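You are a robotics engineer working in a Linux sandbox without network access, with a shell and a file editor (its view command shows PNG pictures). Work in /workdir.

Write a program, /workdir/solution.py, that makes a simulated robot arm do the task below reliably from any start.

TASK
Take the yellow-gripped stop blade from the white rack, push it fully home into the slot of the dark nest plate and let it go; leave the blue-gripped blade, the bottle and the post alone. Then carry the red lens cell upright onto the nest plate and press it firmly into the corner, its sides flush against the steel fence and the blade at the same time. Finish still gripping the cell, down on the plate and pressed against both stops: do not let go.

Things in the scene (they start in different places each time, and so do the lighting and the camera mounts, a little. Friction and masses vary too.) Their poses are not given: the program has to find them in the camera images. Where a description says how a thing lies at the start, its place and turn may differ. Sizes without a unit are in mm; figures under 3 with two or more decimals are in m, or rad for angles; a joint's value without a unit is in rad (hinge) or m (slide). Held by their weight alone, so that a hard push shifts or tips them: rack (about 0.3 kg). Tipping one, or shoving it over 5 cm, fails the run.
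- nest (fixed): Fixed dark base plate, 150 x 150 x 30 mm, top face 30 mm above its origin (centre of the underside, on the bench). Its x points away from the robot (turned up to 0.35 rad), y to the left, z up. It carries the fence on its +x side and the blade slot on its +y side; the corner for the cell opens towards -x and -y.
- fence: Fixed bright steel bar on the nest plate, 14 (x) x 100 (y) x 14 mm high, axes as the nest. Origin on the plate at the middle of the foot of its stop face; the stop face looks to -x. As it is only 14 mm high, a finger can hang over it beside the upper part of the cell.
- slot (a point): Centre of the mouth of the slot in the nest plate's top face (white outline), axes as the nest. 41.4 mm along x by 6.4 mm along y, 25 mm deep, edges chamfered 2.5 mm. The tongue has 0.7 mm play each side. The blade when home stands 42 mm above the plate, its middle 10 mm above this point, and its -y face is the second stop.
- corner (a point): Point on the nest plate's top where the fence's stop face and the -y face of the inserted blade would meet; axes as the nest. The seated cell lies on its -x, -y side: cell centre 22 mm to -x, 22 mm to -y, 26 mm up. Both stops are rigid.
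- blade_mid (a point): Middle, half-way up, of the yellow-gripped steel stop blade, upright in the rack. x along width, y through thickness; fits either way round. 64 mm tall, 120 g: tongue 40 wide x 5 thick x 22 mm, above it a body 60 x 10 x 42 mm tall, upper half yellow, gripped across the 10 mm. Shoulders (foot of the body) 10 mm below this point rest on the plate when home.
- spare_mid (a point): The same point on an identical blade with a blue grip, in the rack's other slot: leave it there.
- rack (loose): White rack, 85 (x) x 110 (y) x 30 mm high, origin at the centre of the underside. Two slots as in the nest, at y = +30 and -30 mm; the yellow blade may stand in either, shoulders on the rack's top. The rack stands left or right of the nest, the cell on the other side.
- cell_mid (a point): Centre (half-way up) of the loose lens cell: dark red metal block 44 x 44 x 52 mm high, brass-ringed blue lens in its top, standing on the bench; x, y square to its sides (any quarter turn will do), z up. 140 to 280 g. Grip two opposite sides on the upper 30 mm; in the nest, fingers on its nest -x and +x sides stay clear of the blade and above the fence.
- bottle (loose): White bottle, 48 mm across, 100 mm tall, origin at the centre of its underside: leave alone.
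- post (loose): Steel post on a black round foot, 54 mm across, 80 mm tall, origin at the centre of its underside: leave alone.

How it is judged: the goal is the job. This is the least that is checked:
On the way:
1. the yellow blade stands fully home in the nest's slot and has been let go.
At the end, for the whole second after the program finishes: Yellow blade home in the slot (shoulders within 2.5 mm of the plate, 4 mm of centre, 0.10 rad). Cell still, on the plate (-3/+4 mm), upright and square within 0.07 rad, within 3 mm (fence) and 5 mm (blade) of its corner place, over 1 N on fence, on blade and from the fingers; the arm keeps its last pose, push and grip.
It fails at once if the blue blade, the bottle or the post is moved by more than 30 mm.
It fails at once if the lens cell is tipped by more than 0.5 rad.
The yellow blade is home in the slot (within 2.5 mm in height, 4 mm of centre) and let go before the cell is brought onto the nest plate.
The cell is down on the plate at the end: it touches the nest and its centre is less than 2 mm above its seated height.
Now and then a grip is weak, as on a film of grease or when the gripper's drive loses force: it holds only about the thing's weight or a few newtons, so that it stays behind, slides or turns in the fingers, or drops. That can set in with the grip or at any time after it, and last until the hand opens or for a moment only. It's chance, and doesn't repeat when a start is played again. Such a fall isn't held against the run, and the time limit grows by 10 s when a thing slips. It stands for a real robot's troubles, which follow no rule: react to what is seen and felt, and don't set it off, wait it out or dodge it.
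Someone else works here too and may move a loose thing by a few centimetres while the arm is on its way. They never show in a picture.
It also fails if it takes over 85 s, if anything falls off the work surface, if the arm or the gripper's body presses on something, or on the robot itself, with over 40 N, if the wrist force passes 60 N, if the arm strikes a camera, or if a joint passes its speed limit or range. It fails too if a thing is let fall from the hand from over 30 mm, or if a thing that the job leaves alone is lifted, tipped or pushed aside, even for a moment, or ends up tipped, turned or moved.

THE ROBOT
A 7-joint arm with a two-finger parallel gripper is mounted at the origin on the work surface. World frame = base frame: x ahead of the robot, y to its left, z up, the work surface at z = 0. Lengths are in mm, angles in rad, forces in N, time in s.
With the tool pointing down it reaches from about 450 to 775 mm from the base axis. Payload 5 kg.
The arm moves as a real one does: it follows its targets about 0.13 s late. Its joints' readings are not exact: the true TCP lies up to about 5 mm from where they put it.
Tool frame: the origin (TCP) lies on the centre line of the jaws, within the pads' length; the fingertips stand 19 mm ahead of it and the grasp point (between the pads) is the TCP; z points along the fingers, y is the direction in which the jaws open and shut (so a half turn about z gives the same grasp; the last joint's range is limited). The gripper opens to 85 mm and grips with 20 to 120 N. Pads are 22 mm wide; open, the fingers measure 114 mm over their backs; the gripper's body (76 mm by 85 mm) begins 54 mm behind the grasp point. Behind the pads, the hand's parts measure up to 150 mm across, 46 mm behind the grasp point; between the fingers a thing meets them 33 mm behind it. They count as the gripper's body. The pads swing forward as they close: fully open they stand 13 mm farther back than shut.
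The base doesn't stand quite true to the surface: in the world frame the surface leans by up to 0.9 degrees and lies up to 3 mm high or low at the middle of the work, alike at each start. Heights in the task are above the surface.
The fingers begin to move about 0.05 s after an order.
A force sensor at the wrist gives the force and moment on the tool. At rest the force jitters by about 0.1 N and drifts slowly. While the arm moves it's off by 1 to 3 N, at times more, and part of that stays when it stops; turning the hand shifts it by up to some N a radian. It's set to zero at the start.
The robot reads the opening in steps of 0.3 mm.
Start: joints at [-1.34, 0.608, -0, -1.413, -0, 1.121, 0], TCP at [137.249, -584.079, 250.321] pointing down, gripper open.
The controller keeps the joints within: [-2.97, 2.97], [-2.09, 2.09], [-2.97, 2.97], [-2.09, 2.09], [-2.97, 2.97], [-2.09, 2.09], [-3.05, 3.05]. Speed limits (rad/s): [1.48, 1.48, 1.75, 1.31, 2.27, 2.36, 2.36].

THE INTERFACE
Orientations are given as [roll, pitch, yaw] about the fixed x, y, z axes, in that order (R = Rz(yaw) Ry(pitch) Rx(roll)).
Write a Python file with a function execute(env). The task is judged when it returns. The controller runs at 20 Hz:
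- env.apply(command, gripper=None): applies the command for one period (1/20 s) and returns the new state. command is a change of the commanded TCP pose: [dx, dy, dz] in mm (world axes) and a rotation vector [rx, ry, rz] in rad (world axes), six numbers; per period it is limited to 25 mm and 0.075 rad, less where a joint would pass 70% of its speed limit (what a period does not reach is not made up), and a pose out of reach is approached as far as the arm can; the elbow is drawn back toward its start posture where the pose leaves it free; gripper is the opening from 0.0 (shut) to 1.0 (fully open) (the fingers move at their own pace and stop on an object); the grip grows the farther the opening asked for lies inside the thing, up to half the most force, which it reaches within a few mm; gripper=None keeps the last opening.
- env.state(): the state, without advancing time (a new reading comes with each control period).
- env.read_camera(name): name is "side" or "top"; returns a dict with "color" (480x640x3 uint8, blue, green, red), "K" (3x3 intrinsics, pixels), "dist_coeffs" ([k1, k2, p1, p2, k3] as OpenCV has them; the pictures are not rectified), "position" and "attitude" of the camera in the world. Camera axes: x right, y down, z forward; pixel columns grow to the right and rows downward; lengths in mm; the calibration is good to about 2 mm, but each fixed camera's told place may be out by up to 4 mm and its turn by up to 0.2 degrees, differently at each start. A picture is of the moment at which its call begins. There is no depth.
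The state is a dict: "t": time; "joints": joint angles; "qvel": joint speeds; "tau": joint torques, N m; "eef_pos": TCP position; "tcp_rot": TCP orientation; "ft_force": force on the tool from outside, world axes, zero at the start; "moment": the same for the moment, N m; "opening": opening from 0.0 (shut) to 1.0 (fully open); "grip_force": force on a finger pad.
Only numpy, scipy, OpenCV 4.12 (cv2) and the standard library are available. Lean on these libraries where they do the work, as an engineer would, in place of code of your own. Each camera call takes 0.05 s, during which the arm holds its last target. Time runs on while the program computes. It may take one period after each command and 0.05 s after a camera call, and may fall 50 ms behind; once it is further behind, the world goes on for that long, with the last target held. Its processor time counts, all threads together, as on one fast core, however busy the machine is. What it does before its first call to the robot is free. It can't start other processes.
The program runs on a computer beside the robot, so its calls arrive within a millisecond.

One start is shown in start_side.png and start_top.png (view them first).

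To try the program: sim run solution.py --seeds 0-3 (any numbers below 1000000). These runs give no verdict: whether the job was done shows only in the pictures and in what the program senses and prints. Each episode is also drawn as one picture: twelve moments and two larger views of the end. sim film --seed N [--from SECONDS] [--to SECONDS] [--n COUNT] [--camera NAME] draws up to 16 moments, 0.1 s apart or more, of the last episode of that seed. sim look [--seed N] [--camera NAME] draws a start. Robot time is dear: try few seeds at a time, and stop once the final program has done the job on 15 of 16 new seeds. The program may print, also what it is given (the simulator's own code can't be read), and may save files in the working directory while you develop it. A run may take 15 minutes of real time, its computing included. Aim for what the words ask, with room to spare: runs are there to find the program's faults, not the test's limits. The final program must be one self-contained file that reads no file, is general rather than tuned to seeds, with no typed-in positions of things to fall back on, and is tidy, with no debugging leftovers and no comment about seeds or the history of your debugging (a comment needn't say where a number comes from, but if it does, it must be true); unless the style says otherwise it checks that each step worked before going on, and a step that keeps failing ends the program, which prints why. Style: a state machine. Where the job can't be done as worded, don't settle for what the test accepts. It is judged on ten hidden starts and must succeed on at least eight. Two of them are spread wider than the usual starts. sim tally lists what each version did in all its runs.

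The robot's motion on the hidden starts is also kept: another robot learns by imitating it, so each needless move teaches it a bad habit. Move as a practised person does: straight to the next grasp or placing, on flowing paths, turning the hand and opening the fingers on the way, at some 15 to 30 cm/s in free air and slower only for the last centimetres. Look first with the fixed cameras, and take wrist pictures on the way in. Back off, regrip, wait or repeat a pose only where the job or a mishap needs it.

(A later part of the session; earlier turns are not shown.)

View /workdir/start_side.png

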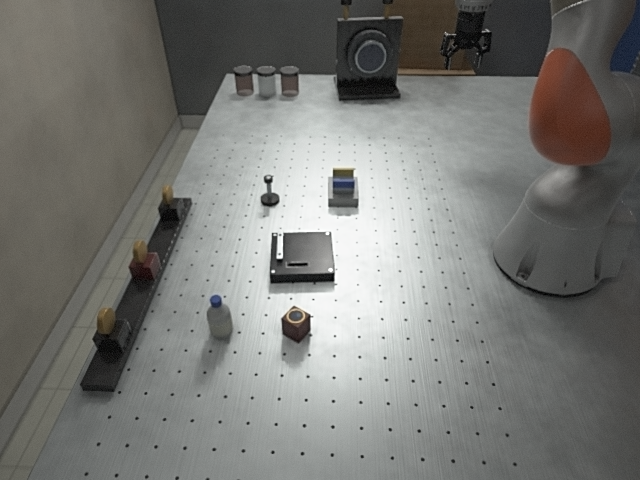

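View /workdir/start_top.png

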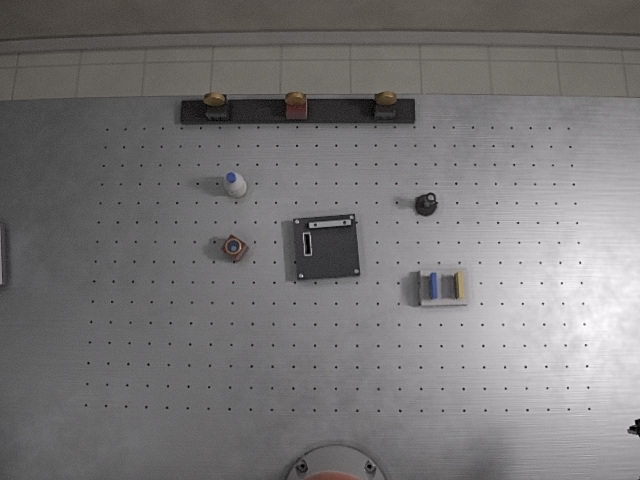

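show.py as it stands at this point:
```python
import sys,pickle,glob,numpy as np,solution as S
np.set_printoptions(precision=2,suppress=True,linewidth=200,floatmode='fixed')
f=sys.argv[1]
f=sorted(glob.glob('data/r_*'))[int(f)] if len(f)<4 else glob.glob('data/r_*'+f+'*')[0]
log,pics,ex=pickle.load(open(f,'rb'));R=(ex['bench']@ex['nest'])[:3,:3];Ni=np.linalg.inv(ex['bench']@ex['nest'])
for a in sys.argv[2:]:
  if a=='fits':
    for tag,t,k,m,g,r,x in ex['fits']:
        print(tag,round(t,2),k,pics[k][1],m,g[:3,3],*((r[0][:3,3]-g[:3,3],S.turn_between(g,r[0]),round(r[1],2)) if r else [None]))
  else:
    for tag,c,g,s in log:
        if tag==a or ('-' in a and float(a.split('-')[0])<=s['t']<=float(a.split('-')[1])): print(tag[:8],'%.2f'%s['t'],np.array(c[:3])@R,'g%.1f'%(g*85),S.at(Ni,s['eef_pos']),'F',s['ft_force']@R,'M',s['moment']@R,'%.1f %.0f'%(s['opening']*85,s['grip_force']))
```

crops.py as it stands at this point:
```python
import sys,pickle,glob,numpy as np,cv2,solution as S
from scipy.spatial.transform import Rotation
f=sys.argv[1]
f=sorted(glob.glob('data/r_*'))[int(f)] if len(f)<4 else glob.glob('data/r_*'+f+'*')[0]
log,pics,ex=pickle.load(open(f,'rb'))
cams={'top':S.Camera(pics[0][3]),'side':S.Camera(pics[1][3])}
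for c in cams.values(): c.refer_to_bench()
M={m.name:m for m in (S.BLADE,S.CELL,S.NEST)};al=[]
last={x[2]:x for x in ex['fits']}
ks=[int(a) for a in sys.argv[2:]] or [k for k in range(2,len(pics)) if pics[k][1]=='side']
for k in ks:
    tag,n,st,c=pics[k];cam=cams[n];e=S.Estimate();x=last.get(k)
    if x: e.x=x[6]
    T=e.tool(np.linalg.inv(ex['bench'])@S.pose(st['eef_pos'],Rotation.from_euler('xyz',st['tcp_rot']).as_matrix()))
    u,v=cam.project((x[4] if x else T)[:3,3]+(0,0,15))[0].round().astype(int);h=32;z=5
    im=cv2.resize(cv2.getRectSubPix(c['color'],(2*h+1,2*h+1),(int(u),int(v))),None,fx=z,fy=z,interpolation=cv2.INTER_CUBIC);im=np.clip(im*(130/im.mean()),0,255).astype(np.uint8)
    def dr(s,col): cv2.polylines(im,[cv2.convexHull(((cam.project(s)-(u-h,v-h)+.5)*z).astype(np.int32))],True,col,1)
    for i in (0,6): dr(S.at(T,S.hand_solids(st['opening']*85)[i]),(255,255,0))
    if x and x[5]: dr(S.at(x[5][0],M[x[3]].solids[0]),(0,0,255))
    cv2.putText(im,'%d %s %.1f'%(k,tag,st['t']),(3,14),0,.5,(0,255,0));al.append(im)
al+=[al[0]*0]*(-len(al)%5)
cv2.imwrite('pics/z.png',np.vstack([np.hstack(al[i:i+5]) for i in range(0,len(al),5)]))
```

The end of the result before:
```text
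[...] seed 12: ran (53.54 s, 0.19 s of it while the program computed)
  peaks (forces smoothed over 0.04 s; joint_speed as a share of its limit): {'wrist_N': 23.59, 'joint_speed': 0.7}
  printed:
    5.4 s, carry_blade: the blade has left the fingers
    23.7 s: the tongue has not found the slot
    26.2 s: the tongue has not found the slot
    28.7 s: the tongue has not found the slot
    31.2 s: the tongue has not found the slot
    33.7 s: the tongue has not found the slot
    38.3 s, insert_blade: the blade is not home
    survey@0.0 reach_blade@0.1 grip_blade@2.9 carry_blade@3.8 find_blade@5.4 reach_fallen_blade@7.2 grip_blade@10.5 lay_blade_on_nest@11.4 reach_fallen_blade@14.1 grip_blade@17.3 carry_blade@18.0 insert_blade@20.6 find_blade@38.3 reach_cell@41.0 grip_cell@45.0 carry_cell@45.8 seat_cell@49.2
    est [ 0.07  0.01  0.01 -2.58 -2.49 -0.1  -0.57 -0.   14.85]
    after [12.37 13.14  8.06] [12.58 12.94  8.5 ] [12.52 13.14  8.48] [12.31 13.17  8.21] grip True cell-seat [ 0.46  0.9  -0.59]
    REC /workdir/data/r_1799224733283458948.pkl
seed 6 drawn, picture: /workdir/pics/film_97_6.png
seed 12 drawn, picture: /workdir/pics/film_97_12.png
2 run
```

```bash
cd /workdir && python3 show.py 4733283 20.5-38.4 | cut -c1-150 | awk 'NR<64&&NR%3==0||NR%8==0'; python3 show.py 4733283 fits | sed -n 14,34p | cut -c1-140
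```

```text
carry_bl 20.64 [-0.00  0.00 -0.00] g0.0 [ 11.24  61.08 112.63] F [ 0.23  0.93 -2.36] M [ 1.03 -0.04  0.02] 57.1 64
insert_b 20.79 [0.00 0.00 0.00] g0.0 [ 11.51  61.35 109.80] F [-0.28 -0.06 -1.40] M [ 0.97 -0.02  0.01] 57.1 64
insert_b 20.89 [0.00 0.00 0.00] g0.0 [ 11.58  61.36 109.58] F [-0.36 -0.21 -1.35] M [ 0.96 -0.02 -0.00] 57.1 64
insert_b 20.94 [0.00 0.00 0.00] g0.0 [ 11.60  61.35 109.56] F [-0.54  0.15 -1.16] M [ 0.97 -0.01  0.01] 57.1 64
insert_b 21.09 [0.00 0.00 0.00] g0.0 [ 11.59  61.39 109.53] F [-0.51  0.09 -1.29] M [ 0.97 -0.01  0.00] 57.1 64
insert_b 21.24 [ 0.00  0.00 -1.77] g0.0 [ 11.62  61.42 108.86] F [-0.56 -0.12 -0.73] M [ 0.94 -0.02  0.01] 57.1 64
insert_b 21.29 [ 0.00  0.00 -2.18] g0.0 [ 11.64  61.41 107.87] F [-0.64 -0.02 -0.46] M [ 0.95 -0.01  0.00] 57.1 64
insert_b 21.39 [-0.00  0.00 -2.52] g0.0 [ 11.63  61.42 104.44] F [-0.98  0.51 -0.43] M [ 0.94 -0.04  0.02] 57.1 64
insert_b 21.54 [ 0.00  0.00 -1.77] g0.0 [11.61 61.41 97.58] F [-0.47  0.03 -1.38] M [ 0.97 -0.02  0.02] 57.1 64
insert_b 21.69 [0.00 0.00 0.00] g0.0 [11.56 61.38 92.42] F [-0.63 -0.59 -1.05] M [ 1.01 -0.03  0.00] 57.1 64
insert_b 21.84 [0.00 0.00 0.00] g0.0 [11.58 61.39 91.17] F [-0.81  0.02 -0.85] M [ 0.97 -0.05  0.02] 57.1 64
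insert_b 21.99 [0.00 0.00 0.00] g0.0 [11.60 61.39 91.04] F [-0.71  0.14 -1.02] M [ 0.96 -0.05  0.02] 57.1 64
insert_b 22.09 [0.00 0.00 0.00] g0.0 [11.60 61.40 91.03] F [-0.62  0.27 -0.97] M [ 0.97 -0.03  0.02] 57.1 64
insert_b 22.14 [-0.00 -0.00 -0.40] g0.0 [11.59 61.40 91.02] F [-0.57  0.30 -0.86] M [ 0.95 -0.04  0.02] 57.1 64
insert_b 22.29 [-0.00 -0.00 -0.40] g0.0 [11.61 61.40 90.31] F [-0.73  0.15 -1.18] M [ 0.95 -0.02  0.02] 57.1 64
insert_b 22.44 [-0.00 -0.00 -0.40] g0.0 [11.60 61.39 89.17] F [-0.52  0.48 -1.02] M [ 0.95 -0.02  0.02] 57.1 64
insert_b 22.49 [-0.00 -0.00 -0.40] g0.0 [11.59 61.36 88.85] F [-0.99  1.13  6.44] M [-0.04  0.01 -0.04] 57.1 65
insert_b 22.59 [-0.02  0.04  0.09] g0.0 [11.61 61.23 88.69] F [-1.59  1.81 14.16] M [-1.05  0.19 -0.20] 57.1 65
insert_b 22.74 [ 0.31 -0.29  0.07] g0.0 [11.51 61.21 88.78] F [-0.32  1.46 10.62] M [-0.56 -0.09  0.04] 57.1 65
insert_b 22.89 [0.19 0.85 0.03] g0.0 [12.05 60.95 88.86] F [-1.53  0.30  5.87] M [ 0.03  0.20 -0.19] 57.1 65
insert_b 23.04 [-0.92 -0.23 -0.04] g0.0 [12.24 62.44 88.78] F [ 0.14 -0.34  2.65] M [ 0.37 -0.18  0.10] 57.1 64
insert_b 23.19 [ 0.43 -0.84 -0.02] g0.0 [10.58 62.18 88.76] F [0.39 0.71 5.40] M [ 0.00 -0.32  0.23] 57.1 64
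insert_b 23.29 [0.97 0.13 0.02] g0.0 [10.66 60.84 88.84] F [-2.52  1.33  9.80] M [-0.33  0.30 -0.28] 57.1 65
insert_b 23.34 [0.66 0.65 0.05] g0.0 [11.13 60.43 88.85] F [-2.10  0.50  7.92] M [-0.16  0.22 -0.22] 57.1 65
insert_b 23.49 [-0.76  0.56 -0.02] g0.0 [12.55 61.55 88.75] F [-0.71 -0.76  2.36] M [ 0.29  0.04 -0.06] 57.1 64
insert_b 23.64 [-0.37 -0.87 -0.04] g0.0 [11.35 62.78 88.69] F [0.86 0.38 3.85] M [ 0.03 -0.29  0.21] 57.1 64
insert_b 23.69 [ 0.21 -0.92 -0.03] g0.0 [10.72 62.47 88.68] F [1.22 0.50 5.57] M [-0.09 -0.33  0.25] 57.1 64
insert_b 24.09 [ 0.24  0.62 -0.03] g0.0 [10.74 62.74 91.04] F [-0.39  0.21 -1.51] M [ 0.93 -0.00  0.01] 57.1 64
insert_b 24.49 [0.00 0.00 0.00] g0.0 [11.57 64.89 91.03] F [-0.54 -0.02 -1.10] M [ 0.97 -0.03  0.01] 57.1 64
insert_b 24.89 [-0.00 -0.00 -0.40] g0.0 [11.58 64.91 89.17] F [-0.52  0.38 -0.93] M [ 0.95 -0.02  0.01] 57.1 64
insert_b 25.29 [0.54 0.47 0.04] g0.0 [11.66 64.51 88.73] F [-2.96  1.41  8.52] M [-0.28  0.37 -0.33] 57.1 65
insert_b 25.69 [ 0.87 -0.40 -0.00] g0.0 [10.36 65.27 88.66] F [0.15 2.67 8.24] M [-0.09 -0.36  0.26] 57.1 65
insert_b 26.09 [-0.38 -0.87 -0.05] g0.0 [11.00 66.96 88.58] F [0.21 1.19 1.81] M [ 0.53 -0.17  0.12] 57.1 64
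insert_b 26.49 [ 0.58 -2.14 -0.08] g0.0 [ 9.99 64.13 90.97] F [-0.78  0.70 -0.91] M [ 0.98 -0.01 -0.00] 57.1 64
insert_b 26.89 [0.00 0.00 0.00] g0.0 [11.59 57.91 91.04] F [-0.88  0.23 -1.16] M [ 0.96 -0.04  0.03] 57.1 64
insert_b 27.29 [-0.00 -0.00 -0.40] g0.0 [11.62 57.89 89.95] F [-0.56  0.38 -1.15] M [ 0.95 -0.03  0.02] 57.1 64
insert_b 27.69 [ 0.30 -0.27  0.07] g0.0 [11.53 57.73 88.78] F [-0.68  2.04 10.90] M [-0.58 -0.11  0.05] 57.1 65
insert_b 28.09 [-0.09 -0.94 -0.03] g0.0 [11.04 59.20 88.75] F [0.41 0.22 4.34] M [ 0.14 -0.29  0.20] 57.1 64
insert_b 28.49 [-0.94  0.03 -0.04] g0.0 [12.48 58.72 88.73] F [-0.01 -0.30  2.54] M [ 0.27 -0.14  0.09] 57.1 64
insert_b 28.89 [ 0.57  0.41 -0.02] g0.0 [10.15 57.53 90.13] F [-1.01  0.13 -0.50] M [ 0.94 -0.02  0.02] 57.1 64
insert_b 29.29 [0.00 0.00 0.00] g0.0 [15.47 61.28 91.03] F [-0.68  0.15 -0.93] M [ 0.96 -0.04  0.02] 57.1 64
insert_b 29.69 [-0.00 -0.00 -0.40] g0.0 [15.63 61.41 90.65] F [-0.84  0.13 -1.21] M [ 0.97 -0.03  0.03] 57.1 64
insert_b 30.09 [-0.25 -0.04  0.10] g0.0 [15.61 61.25 88.74] F [-2.07  2.06 13.69] M [-0.96  0.22 -0.23] 57.1 65
insert_b 30.49 [-0.92 -0.23 -0.05] g0.0 [16.24 62.58 88.79] F [-0.01 -0.36  2.32] M [ 0.34 -0.15  0.10] 57.1 64
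insert_b 30.89 [-0.33  0.91 -0.00] g0.0 [16.34 61.02 88.79] F [-1.82 -0.21  3.86] M [ 0.13  0.15 -0.15] 57.1 64
insert_b 31.29 [0.00 0.00 1.36] g0.0 [14.26 61.37 88.95] F [0.11 0.19 1.62] M [ 0.55 -0.15  0.11] 57.1 64
insert_b 31.69 [0.00 0.00 0.00] g0.0 [ 8.40 61.43 91.05] F [-0.88 -0.07 -0.96] M [ 0.97 -0.01  0.00] 57.1 64
insert_b 32.09 [-0.00 -0.00 -0.40] g0.0 [ 7.60 61.40 91.01] F [-0.44 -0.11 -0.54] M [ 0.97 -0.02  0.00] 57.1 64
insert_b 32.49 [-0.01  0.02  0.36] g0.0 [ 7.60 61.28 88.69] F [-1.28  1.77 12.79] M [-0.92  0.11 -0.13] 57.1 65
insert_b 32.89 [-0.50  0.83 -0.00] g0.0 [ 8.30 61.52 88.81] F [-1.54  0.02  3.24] M [ 0.19  0.15 -0.14] 57.1 64
insert_b 33.29 [0.62 0.67 0.05] g0.0 [ 6.95 60.70 88.82] F [-2.30  0.86  7.97] M [-0.28  0.25 -0.24] 57.1 65
insert_b 33.69 [0.00 0.00 0.00] g0.0 [ 6.14 62.28 88.69] F [1.27 1.10 7.41] M [-0.29 -0.41  0.30] 57.1 65
insert_b 34.09 [ 1.09  1.31 -0.04] g0.0 [ 8.31 64.51 91.10] F [-0.19  0.18 -1.20] M [ 0.97 -0.02  0.01] 57.1 64
insert_b 34.49 [0.00 0.00 0.00] g0.0 [11.54 68.40 91.02] F [-0.72 -0.36 -1.05] M [ 0.98 -0.02  0.02] 57.1 64
insert_b 34.89 [-0.00 -0.00 -0.40] g0.0 [11.56 68.42 89.57] F [-0.57 -0.40 -0.92] M [ 0.97 -0.03 -0.00] 57.1 64
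insert_b 35.29 [-0.00 -0.00 -0.40] g0.0 [11.56 68.43 86.38] F [-0.79 -0.44 -0.94] M [ 0.98 -0.02  0.01] 57.1 64
insert_b 35.69 [-0.00 -0.00 -0.40] g0.0 [11.55 68.42 83.18] F [-0.41  0.30 -0.83] M [ 0.96 -0.04  0.02] 57.1 64
insert_b 36.09 [-0.00 -0.00 -0.40] g0.0 [11.55 68.43 79.98] F [-0.58 -0.09 -0.94] M [ 0.96 -0.04  0.02] 57.1 64
insert_b 36.49 [-0.00 -0.00 -0.40] g0.0 [11.55 68.40 76.79] F [-0.66 -0.08 -0.76] M [ 0.89 -0.03  0.01] 57.1 64
insert_b 36.89 [-0.00 -0.00 -0.40] g0.0 [11.54 68.36 73.61] F [-0.53 -0.61 -1.22] M [ 0.76 -0.01  0.01] 57.1 64
insert_b 37.29 [ 0.32 -0.33 -0.04] g0.0 [11.47 68.07 71.86] F [ 0.19 -1.19  1.83] M [ 0.41 -0.17  0.15] 57.1 64
insert_b 37.69 [-0.00 -0.00  0.02] g0.0 [12.21 67.43 70.55] F [-0.59 -1.23  2.16] M [ 0.39  0.02 -0.00] 57.1 64
insert_b 38.09 [-0.19  0.03 -0.25] g0.0 [12.41 66.71 69.71] F [-5.67  0.83  0.69] M [ 0.81  0.90 -0.77] 57.1 64
carry_blade 4.34 8 side blade [ 484.88 -303.37   80.15] [-0.20 -0.11  0.18] [0.00 0.00 0.00] 0.98
carry_blade 4.59 9 side blade [ 484.84 -250.78   95.00] [-1.26 -0.20  0.34] [0.00 0.00 0.00] 0.95
carry_blade 4.89 10 side blade [ 484.18 -170.38   96.04] [-1.09  0.54 -0.77] [0.00 0.00 0.00] 0.0
carry_blade 4.89 10 side blade [ 484.18 -170.38   81.04] [  0.12   9.91 -14.45] [0.00 0.00 0.00] 0.99
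carry_blade 5.19 11 side blade [483.50 -89.80  76.19] [-3.48 -9.03 11.90] [0.00 0.00 0.00] 0.91
find_blade 7.19 13 side blade [ 476.56 -222.09    6.00] [ 0.14 -0.50  0.00] [0.00 0.00 0.01] 0.99
find_blade 7.19 13 side blade [ 476.70 -222.59    6.00] [ 0.48 -0.97 -5.19] [-0.00 -0.01 -0.00] 0.98
find_blade 7.19 13 side blade [ 477.18 -223.57    0.81] [ 0.08 -0.05  0.00] [-0.00  0.00  0.00] 0.99
find_blade 7.19 13 side blade [ 477.25 -223.61    0.81] [ 0.00 -0.01 -0.04] [-0.00 -0.00 -0.00] 0.98
find_blade 7.19 13 side blade [ 480.09 -201.06    5.00] [0.26 0.96 0.00] [ 0.00  0.00 -0.00] 1.0
insert_blade 38.34 14 side blade [482.62 -10.46  40.00] None
insert_blade 38.34 14 side blade [482.62 -10.46  55.00] None
find_blade 41.04 16 side blade [484.87 -11.23  62.00] [-0.28  0.37  0.00] [0.00 0.00 0.01] 0.97
find_blade 41.04 16 side blade [484.59 -10.86  62.00] [ 0.00 -0.00 -0.02] [-0.00 -0.01  0.00] 0.98
find_blade 41.04 16 side blade [484.59 -10.86  61.98] [-0.02 -0.00  0.00] [-0.00 -0.00  0.00] 0.97
find_blade 41.04 16 side blade [484.57 -10.86  61.98] [ 0.00 -0.00 -0.00] [0.00 0.00 0.00] 0.98
reach_cell 42.64 17 top cell [379.86 364.09  26.00] [ 0.00 -0.31  0.00] [ 0.00  0.00 -0.02] 0.96
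reach_cell 42.99 18 side cell [379.86 364.09  26.00] [-0.04  0.76  0.00] [0.00 0.00 0.00] 0.96
reach_cell 43.34 19 side cell [379.86 364.09  26.00] [-0.14  0.56  0.00] [0.00 0.00 0.00] 0.95
reach_cell 43.69 20 side cell [379.86 364.09  26.00] [-0.27  0.75  0.00] [0.00 0.00 0.00] 0.95
reach_cell 43.99 21 side cell [379.86 364.09  26.00] [-0.23  0.66  0.00] [0.00 0.00 0.00] 0.95
```

```bash
cd /workdir && python3 show.py 4733283 17.8-20.6 | awk '{printf "%s:%s ", $2,$NF}'; echo; sim run solution.py --seeds 400-403
```

```text
17.84:0 17.89:0 17.94:1 17.99:61 18.04:62 18.09:64 18.14:64 18.19:64 18.24:19 18.29:64 18.34:64 18.39:64 18.44:64 18.49:64 18.54:64 18.59:64 18.64:64 18.69:64 18.74:64 18.79:64 18.84:64 18.89:64 18.94:64 18.99:64 19.04:64 19.09:64 19.14:64 19.19:64 19.24:64 19.29:64 19.34:64 19.39:64 19.44:64 19.49:64 19.54:64 19.59:64 19.64:64 19.69:64 19.74:64 19.79:64 19.84:64 19.89:64 19.94:64 19.99:64 20.04:64 20.09:64 20.14:64 20.19:64 20.24:64 20.29:64 20.34:64 20.39:64 20.44:64 20.49:64 20.54:64 20.59:64 
seed 400: ran (19.37 s, 0.22 s of it while the program computed)
  peaks (forces smoothed over 0.04 s; joint_speed as a share of its limit): {'wrist_N': 21.41, 'joint_speed': 0.56}
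  printed:
    Done: the blade is home and the cell is pressed into the corner
seed 401: ran (18.49 s, 0.19 s of it while the program computed)
  peaks (forces smoothed over 0.04 s; joint_speed as a share of its limit): {'wrist_N': 18.95, 'joint_speed': 0.54}; upsets: ['cell was moved 19 mm at 2.3 s']
  printed:
    Done: the blade is home and the cell is pressed into the corner
seed 402: ran (18.59 s, 0.19 s of it while the program computed)
  peaks (forces smoothed over 0.04 s; joint_speed as a share of its limit): {'wrist_N': 21.19, 'joint_speed': 0.54}; upsets: ['cell was moved 20 mm at 5.8 s']
  printed:
    Done: the blade is home and the cell is pressed into the corner
seed 403: ran (22.05 s, 0.2 s of it while the program computed)
  peaks (forces smoothed over 0.04 s; joint_speed as a share of its limit): {'wrist_N': 19.67, 'joint_speed': 0.55}; upsets: ['cell was moved 28 mm at 1.9 s']
  printed:
    13.7 s, carry_cell: the grip on the cell is weak
    Done: the blade is home and the cell is pressed into the corner
seed 400 drawn, picture: /workdir/pics/film_101_400.png
seed 401 drawn, picture: /workdir/pics/film_101_401.png
seed 402 drawn, picture: /workdir/pics/film_101_402.png
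seed 403 drawn, picture: /workdir/pics/film_101_403.png
4 run
```

```bash
cd /workdir && md5sum solution.py && sim run solution.py --seeds 404-409
```

```text
fab905745b1bddbfd90c910f4dff17d3  solution.py
seed 404: ran (20.82 s, 0.17 s of it while the program computed)
  peaks (forces smoothed over 0.04 s; joint_speed as a share of its limit): {'wrist_N': 19.11, 'joint_speed': 0.42}; upsets: ['cell was moved 27 mm at 1.9 s']
  printed:
    5.5 s, carry_blade: the grip on the blade is weak
    Done: the blade is home and the cell is pressed into the corner
seed 405: ran (20.23 s, 0.23 s of it while the program computed)
  peaks (forces smoothed over 0.04 s; joint_speed as a share of its limit): {'wrist_N': 20.0, 'joint_speed': 0.38}
  printed:
    Done: the blade is home and the cell is pressed into the corner
seed 406: stopped at 21.21 s: the force at the wrist passed 60 N (21.21 s, 0.18 s of it while the program computed)
  peaks (forces smoothed over 0.04 s; joint_speed as a share of its limit): {'wrist_N': 69.56, 'joint_speed': 0.54}
  printed:
    6.4 s, carry_blade: the grip on the blade is weak
seed 407: ran (20.82 s, 0.17 s of it while the program computed)
  peaks (forces smoothed over 0.04 s; joint_speed as a share of its limit): {'wrist_N': 22.46, 'joint_speed': 0.56}
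  printed:
    Done: the blade is home and the cell is pressed into the corner
seed 408: ran (23.04 s, 0.19 s of it while the program computed)
  peaks (forces smoothed over 0.04 s; joint_speed as a share of its limit): {'wrist_N': 21.08, 'joint_speed': 0.5}; upsets: ['cell was moved 26 mm at 11.1 s']
  printed:
    4.6 s, carry_blade: the grip on the blade is weak
    Done: the blade is home and the cell is pressed into the corner
seed 409: ran (18.26 s, 0.16 s of it while the program computed)
  peaks (forces smoothed over 0.04 s; joint_speed as a share of its limit): {'wrist_N': 19.45, 'joint_speed': 0.44}
  printed:
    Done: the blade is home and the cell is pressed into the corner
seed 404 drawn, picture: /workdir/pics/film_107_404.png
seed 405 drawn, picture: /workdir/pics/film_107_405.png
seed 406 drawn, picture: /workdir/pics/film_107_406.png
seed 407 drawn, picture: /workdir/pics/film_107_407.png
seed 408 drawn, picture: /workdir/pics/film_107_408.png
seed 409 drawn, picture: /workdir/pics/film_107_409.png
6 run
```

```bash
cd /workdir && sim film --seed 406 --from 17.2 --to 21.2 --n 16 --camera side
```

View /workdir/pics/film_107_406.png

```text
picture: /workdir/pics/part_2_406.png
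```

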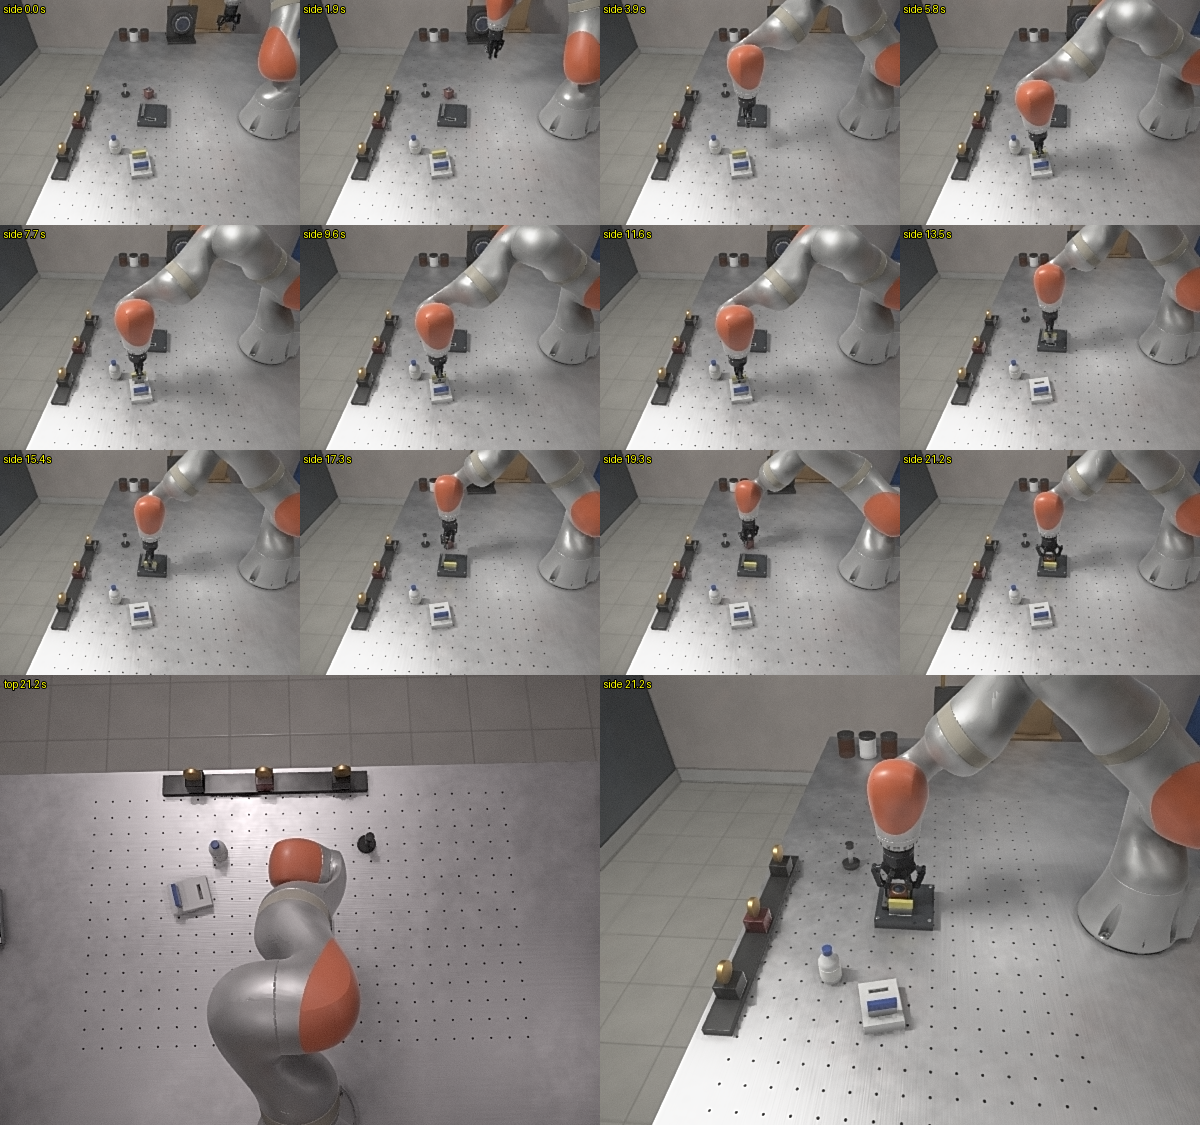

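```bash
cd /workdir && sim film --seed 406 --from 18.8 --to 21.2 --n 16 --camera side; sim run dev.py --seeds 406; python3 -c "
import cv2;print(cv2.imread('/workdir/pics/part_3_406.png').shape)"
```

View /workdir/pics/part_3_406.png

```text
picture: /workdir/pics/part_3_406.png
seed 406: stopped at 21.19 s: the force at the wrist passed 60 N (21.19 s, 0.17 s of it while the program computed)
  peaks (forces smoothed over 0.04 s; joint_speed as a share of its limit): {'wrist_N': 71.69, 'joint_speed': 0.54}
  printed:
    6.4 s, carry_blade: the grip on the blade is weak
    survey@0.0 reach_blade@0.1 grip_blade@5.0 carry_blade@5.8 return_blade@6.4 reach_blade@11.1 grip_blade@11.2 carry_blade@11.8 insert_blade@13.6 reach_cell@16.1 grip_cell@18.4 carry_cell@19.2
    REC /workdir/data/r_1799224899171273550.pkl
seed 406 drawn, picture: /workdir/pics/film_108_406.png
1 run
(900, 1200, 3)
```

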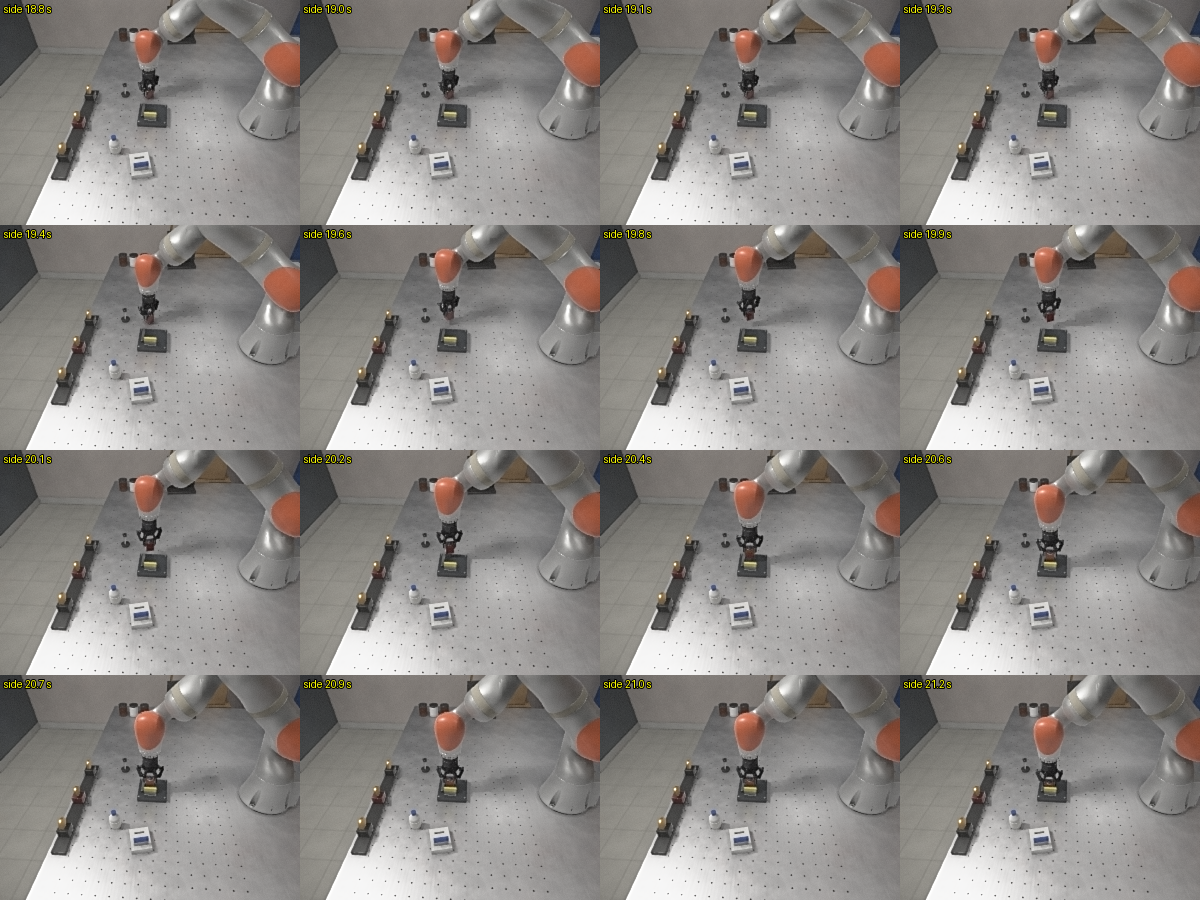

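```bash
cd /workdir && python3 show.py -1 fits | cut -c1-140 | tail -32; python3 show.py -1 5.5-6.6 | cut -c1-150; python3 show.py -1 18.9-19.4 | cut -c1-150;python3 show.py -1 20.7-21.3 | cut -c1-150; python3 - <<'E'
import pickle,glob,numpy as np
np.set_printoptions(precision=2,suppress=True)
log,pics,ex=pickle.load(open(sorted(glob.glob('/workdir/data/r_*'))[-1],'rb'))
last=None
for f in ex['fits']:
    if last is None or (f[6]!=last).any(): print(f[0],f[1],f[6])
    last=f[6]
E
python3 crops.py -1 5 6 7 8 9 10 12 13 17 19
```

View /workdir/pics/z.png

```text
survey 0.1 1 side blade [617.50 285.70  40.00] [-1.51  0.07  0.00] [ 0.00  0.00 -0.01] 1.0
survey 0.1 1 side blade [615.30 283.55  40.00] [0.69 2.24 0.00] [ 0.00  0.00 -0.01] 1.0
survey 0.1 1 side cell [ 612.75 -183.82   26.00] [-3.70  2.87  0.00] [0.00 0.00 0.71] 0.96
survey 0.1 1 side cell [ 612.75 -183.82   26.00] [-3.70  2.87  0.00] [ 0.00  0.00 -0.07] 0.96
survey 0.1 1 side cell [ 607.55 -179.98   26.00] [ 1.49 -0.98  0.00] [0.00 0.00 0.71] 0.96
survey 0.1 1 side cell [ 607.55 -179.98   26.00] [ 1.50 -0.97  0.00] [ 0.00  0.00 -0.07] 0.96
reach_blade 3.17 2 top blade [615.99 285.77  40.00] [0.02 0.06 0.00] [0.00 0.00 0.01] 1.0
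reach_blade 3.47 3 top blade [615.99 285.77  40.00] [0.13 0.09 0.00] [0.00 0.00 0.00] 1.0
reach_blade 3.77 4 side blade [615.99 285.77  40.00] [0.72 0.47 0.00] [0.00 0.00 0.00] 1.0
reach_blade 4.02 5 side blade [615.99 285.77  40.00] [0.73 0.49 0.00] [0.00 0.00 0.00] 1.0
reach_blade 4.32 6 side blade [615.99 285.77  40.00] [0.63 0.40 0.00] [0.00 0.00 0.00] 1.0
carry_blade 6.07 7 side blade [615.73 285.64  47.26] [ 0.37  0.75 -0.52] [0.00 0.00 0.00] 0.98
return_blade 6.57 8 side blade [614.63 275.36  79.55] [ 0.65  0.29 -0.16] [0.00 0.00 0.00] 0.98
return_blade 8.22 9 side blade [615.96 285.74  58.19] [0.76 0.06 0.04] [0.00 0.00 0.00] 0.97
return_blade 10.87 10 side blade [616.04 285.76  39.70] [ 1.12  0.19 -0.01] [ 0.00 -0.02 -0.00] 0.97
return_blade 11.07 11 side blade [615.99 285.77  40.00] [0.69 0.17 0.01] [0.00 0.00 0.00] 0.93
carry_blade 12.07 12 side blade [615.71 285.65  47.26] [ 0.41  0.75 -0.52] [0.00 0.00 0.00] 0.98
carry_blade 12.37 13 side blade [614.68 276.12  77.03] [ 0.95  1.66 -1.21] [0.00 0.00 0.00] 0.98
carry_blade 12.67 14 side blade [606.75 211.19  87.67] [ 1.47  1.89 -1.54] [0.00 0.00 0.00] 0.99
carry_blade 12.97 15 side blade [596.53 131.30  87.96] [ 1.62  1.32 -1.17] [0.00 0.00 0.00] 0.99
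carry_blade 13.27 16 side blade [587.23  59.46  84.42] [ 1.40  0.54 -0.47] [0.00 0.00 0.00] 0.99
insert_blade 13.57 17 side blade [584.49  41.26  69.51] [ 1.33 -0.31  0.45] [-0.00 -0.01  0.00] 0.99
insert_blade 14.67 18 side blade [584.54  41.04  58.20] [-0.12 -0.00 -0.00] [0.00 0.00 0.00] 0.99
insert_blade 16.12 19 side blade [584.57  41.05  40.00] [-0.07  0.00 -0.17] [0.00 0.00 0.00] 0.99
reach_cell 16.42 20 top cell [ 609.05 -180.95   26.00] [-0.01 -0.03  0.00] [ 0.00  0.00 -0.00] 0.95
reach_cell 17.42 23 side cell [ 609.05 -180.95   26.00] [0.52 0.38 0.00] [0.00 0.00 0.00] 0.96
reach_cell 17.72 24 side cell [ 609.05 -180.95   26.00] [-0.06 -0.39  0.00] [0.00 0.00 0.00] 0.97
carry_cell 19.42 25 side cell [ 608.61 -180.75   33.42] [ 0.45  0.79 -1.00] [0.00 0.00 0.00] 0.97
carry_cell 19.77 26 side cell [ 605.63 -151.11   79.49] [ 1.22 -1.63  2.35] [0.00 0.00 0.00] 0.98
carry_cell 20.12 27 side cell [597.54 -82.93  84.87] [ 1.45 -3.24  4.31] [0.00 0.00 0.00] 0.98
carry_cell 20.47 28 side cell [589.40 -12.35  94.25] [ 1.21  0.73 -0.77] [0.00 0.00 0.00] 0.97
carry_cell 20.82 29 side cell [587.15   3.94  80.55] [ 0.63 -3.98  4.68] [0.00 0.00 0.00] 0.87
grip_bla 5.52 [0.00 0.00 0.00] g14.3 [ 40.66 293.29  65.99] F [-0.36 -0.77  0.26] M [ 0.04 -0.01  0.02] 15.7 0
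grip_bla 5.57 [0.00 0.00 0.00] g13.1 [ 40.66 293.29  66.00] F [-0.40 -0.73  0.32] M [ 0.04 -0.00  0.03] 14.5 0
grip_bla 5.62 [0.00 0.00 0.00] g11.9 [ 40.66 293.28  65.99] F [-0.30 -0.77  0.15] M [ 0.05 -0.02  0.03] 13.0 0
grip_bla 5.67 [0.00 0.00 0.00] g10.7 [ 40.65 293.29  65.99] F [-0.36 -0.94  0.07] M [ 0.04 -0.00  0.04] 11.8 0
grip_bla 5.72 [0.00 0.00 0.00] g9.5 [ 40.65 293.29  65.99] F [-0.51 -0.70  0.07] M [ 0.04 -0.01  0.03] 10.6 0
grip_bla 5.77 [0.00 0.00 0.00] g0.0 [ 40.66 293.30  66.02] F [-0.47 -0.85  0.67] M [0.05 0.04 0.03] 9.8 12
grip_bla 5.82 [0.00 0.00 0.00] g0.0 [ 40.73 293.33  66.12] F [-0.67 -0.86  1.69] M [0.03 0.10 0.04] 8.9 59
carry_bl 5.87 [0.00 0.00 1.31] g0.0 [ 40.71 293.33  66.14] F [-0.24 -0.56  0.70] M [ 0.10 -0.03  0.04] 8.9 59
carry_bl 5.92 [-0.00 -0.00  2.24] g0.0 [ 40.61 293.27  66.41] F [-0.27 -0.93 -1.93] M [ 0.04 -0.00  0.03] 8.9 59
carry_bl 5.97 [ 0.00 -0.00  4.33] g0.0 [ 40.55 293.25  67.49] F [-0.63 -0.62 -2.08] M [ 0.02 -0.03  0.03] 8.9 59
carry_bl 6.02 [-0.00  0.00  5.45] g0.0 [ 40.50 293.21  69.73] F [-0.44 -0.41 -2.36] M [-0.00 -0.02  0.03] 8.9 59
carry_bl 6.07 [-0.00 -0.00  8.25] g0.0 [ 40.49 293.20  73.38] F [-0.81  0.18 -2.79] M [ 0.02 -0.04  0.03] 8.9 59
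carry_bl 6.17 [-0.08 -0.68  8.44] g0.0 [ 40.71 293.30  83.26] F [ 0.76 -0.27 -1.25] M [ 0.05 -0.03  0.02] 9.2 54
carry_bl 6.22 [-0.37 -3.18  5.12] g0.0 [ 40.57 293.00  87.98] F [ 0.38 -0.90 -1.39] M [ 0.10 -0.00  0.03] 9.2 46
carry_bl 6.27 [-0.38 -3.29  2.74] g0.0 [ 40.43 291.86  93.37] F [-0.02 -0.07 -0.52] M [ 0.09 -0.01  0.02] 9.2 44
carry_bl 6.32 [-0.27 -2.38  1.45] g0.0 [ 40.25 289.81  98.11] F [-0.24 -0.25  0.14] M [ 0.05 -0.01  0.03] 9.2 44
carry_bl 6.37 [-0.13 -1.13  0.58] g0.0 [ 40.07 287.33 101.53] F [-0.75 -1.05  0.40] M [-0.00 -0.01  0.03] 9.2 44
return_b 6.42 [0.00 0.00 0.00] g0.0 [ 39.85 285.19 103.69] F [-0.65 -1.20 -0.43] M [-0.01 -0.01  0.04] 9.2 44
return_b 6.47 [0.00 0.00 0.00] g0.0 [ 39.75 283.86 104.91] F [-0.82 -1.13 -0.69] M [-0.01 -0.03  0.04] 9.2 44
return_b 6.52 [0.00 0.00 0.00] g0.0 [ 39.55 283.25 105.43] F [-0.76 -0.74 -0.98] M [ 0.01 -0.01  0.04] 9.2 44
return_b 6.57 [0.00 0.00 0.00] g0.0 [ 39.50 282.90 105.67] F [-0.82 -0.43 -1.48] M [-0.01 -0.02  0.04] 9.2 44
grip_cel 18.92 [0.00 0.00 0.00] g46.8 [  39.17 -174.93   41.06] F [-0.48  0.35  0.15] M [ 0.01 -0.02  0.02] 47.9 0
grip_cel 18.97 [0.00 0.00 0.00] g45.6 [  39.17 -174.92   41.06] F [-0.56  0.19  0.36] M [ 0.01 -0.02  0.02] 46.7 0
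grip_cel 19.02 [0.00 0.00 0.00] g44.4 [  39.17 -174.92   41.05] F [-0.33  0.23  0.49] M [ 0.01 -0.02  0.01] 45.5 0
grip_cel 19.07 [0.00 0.00 0.00] g43.2 [  39.19 -174.91   41.06] F [-0.03  0.60  0.68] M [ 0.11 -0.10  0.02] 44.3 0
grip_cel 19.12 [0.00 0.00 0.00] g0.0 [  39.25 -174.93   41.15] F [-0.40  0.22  1.85] M [0.13 0.00 0.03] 43.5 20
grip_cel 19.17 [0.00 0.00 0.00] g0.0 [  39.36 -174.99   41.29] F [-0.86 -0.37  6.41] M [ 0.05 -0.06  0.02] 43.2 61
carry_ce 19.22 [ 0.00 -0.00  1.30] g0.0 [  39.35 -174.98   41.31] F [ 0.02 -0.48  3.35] M [ 0.05 -0.18  0.01] 43.2 61
carry_ce 19.27 [ 0.00 -0.00  2.24] g0.0 [  39.17 -174.92   41.53] F [-0.83 -0.34 -2.86] M [ 0.03 -0.01  0.00] 43.2 61
carry_ce 19.32 [-0.00  0.00  4.33] g0.0 [  39.02 -174.88   42.53] F [-0.69 -0.52 -3.49] M [ 0.02 -0.01  0.00] 43.2 61
carry_ce 19.37 [-0.00  0.00  6.13] g0.0 [  38.95 -174.85   44.78] F [-0.28 -0.94 -4.20] M [ 0.02 -0.01  0.00] 43.2 61
carry_ce 20.72 [-0.00 -0.00 -0.13] g0.0 [15.38 10.20 91.33] F [-0.02  0.16 -2.92] M [ 0.04 -0.01 -0.01] 43.2 61
carry_ce 20.77 [0.00 0.00 0.00] g0.0 [15.29 10.43 89.84] F [-0.13 -0.17 -2.76] M [ 0.03 -0.01 -0.02] 43.2 61
carry_ce 20.82 [0.00 0.00 0.00] g0.0 [15.29 10.54 89.08] F [-0.01 -0.27 -2.39] M [ 0.03 -0.01 -0.02] 43.2 61
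carry_ce 20.92 [ 0.37  0.37 -2.00] g0.0 [15.33 10.61 88.52] F [-0.41 -0.13 -2.00] M [ 0.00 -0.00 -0.01] 43.2 61
carry_ce 20.97 [ 0.92  0.94 -4.99] g0.0 [15.53 10.73 87.82] F [-0.53 -0.33 -0.53] M [-0.01  0.02  0.00] 43.2 61
carry_ce 21.02 [ 1.20  1.22 -6.49] g0.0 [16.04 11.12 85.68] F [-0.37 -0.07 -0.16] M [-0.00  0.00 -0.01] 43.2 61
carry_ce 21.07 [ 1.20  1.22 -6.49] g0.0 [16.83 11.85 81.72] F [-0.14 -0.22 -1.19] M [ 0.00  0.02 -0.02] 43.2 61
carry_ce 21.12 [ 0.92  0.94 -4.99] g0.0 [17.74 12.85 76.45] F [-0.76 -0.10 -2.51] M [ 0.03 -0.01 -0.02] 43.2 61
carry_ce 21.17 [ 0.37  0.37 -2.00] g0.0 [18.66 13.88 71.04] F [ 0.43 -0.47 -2.52] M [ 0.04 -0.03 -0.03] 43.2 61
survey 0.1 [ 0.   0.   0.  -2.5 -2.5  0.   0.   0.   0. ]
carry_blade 6.0667 [ 0.   -0.   -0.03 -2.5  -2.51 -0.04 -0.08  0.   26.05]
return_blade 11.0667 [ 0.   -0.01 -0.03 -2.51 -2.53 -0.04  0.08  0.   26.05]
carry_blade 12.0667 [ 0.   -0.01 -0.05 -2.51 -2.53 -0.08 -0.09  0.   26.05]
insert_blade 14.6667 [ 0.15 -0.15 -0.   -2.46 -2.49 -0.08  0.11  0.   25.95]
insert_blade 16.1167 [ 0.12 -0.15  0.03 -2.45 -2.51 -0.08  0.07  0.   25.9 ]
carry_cell 19.4167 [ 0.07 -0.16  0.01 -2.51 -2.51 -0.11 -0.13  0.   15.19]
carry_cell 20.4667 [ 0.07 -0.16  0.01 -2.53 -2.51 -0.11 -0.08  0.    8.43]
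```

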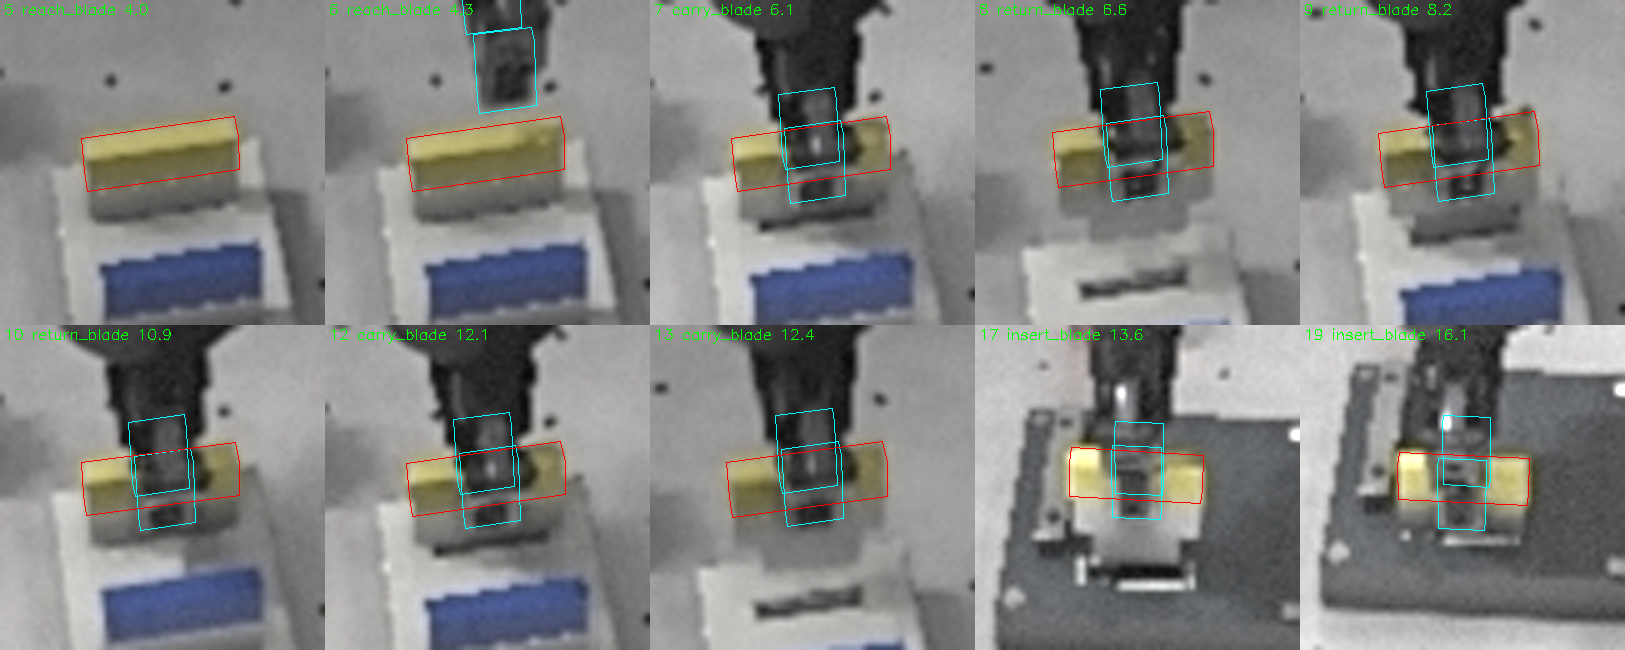

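```bash
cd /workdir && python3 crops.py -1 25 26 27 28 29; python3 - <<'E'
import pickle,glob,numpy as np
np.set_printoptions(precision=1,suppress=True)
seen=set()
for f in sorted(glob.glob('/workdir/data/r_*'))[::-1]:
    try: log,pics,ex=pickle.load(open(f,'rb'));key=tuple((ex['nest'][:2,3]/8).round())
    except Exception: continue
    o=[(np.sign(r[0][2,3]-g[2,3])*np.linalg.norm((r[0]-g)[1:3,3])).round(1).item() if r and r[1]>.87 else None for tag,t,k,m,g,r,x in ex['fits'] if tag=='carry_cell']
    if key in seen or not o: continue
    seen.add(key);print(f[-14:-7],o)
E
```

View /workdir/pics/z.png

```text
9171273 [-1.3, 2.9, 5.4, -1.1, 6.1]
3283458 [-0.6, -0.9, -0.8, -0.5, -0.0, -0.2, -0.0, 0.5]
1249033 [1.3, 0.9, 4.0, 2.6, 2.3]
6886816 [None, None, None, None, None, None, -0.2, -0.4, 0.3, 1.2]
8935993 [1.0, 0.3, 0.0, 0.3, 1.0]
0234566 [-0.2, 1.3, 1.2, 0.9, 0.6, 0.7, 0.3]
7258460 [1.3, 1.9, 2.5, 2.6, 2.7, 2.6, 1.1]
5692487 [0.8, 1.6, 1.5, 1.1]
7753424 [0.2, 0.2, -0.2, -0.3]
7258460 [0.7, -0.2, -0.2, None, None]
2182290 [0.4, 1.6, 2.1, 2.3, 2.0]
3769135 [-0.8, 0.4, 1.2, 0.7]
3417100 [0.0, -0.1, -0.4, 0.4, -0.4]
2281676 [-0.5, 0.0, 0.4, 1.1, 0.8, 0.8, 1.2]
3835297 [-5.2, -0.3, 0.1, -0.2, -0.2, -0.2]
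7891564 [0.9, 0.6, 0.4, 0.0, 0.2, 0.7, 0.1, 0.3, 0.5]
1642233 [-0.5, 0.1, 0.5, None, -29.3]
8085114 [1.0, 0.5, 0.7, 0.9, 0.7, 0.9, 1.4]
7998417 [-1.6, -0.1, 1.6, 1.8, 2.4, 1.5]
7633637 [-0.3, -0.6, -0.7, -0.4, 0.4, 1.2]
```

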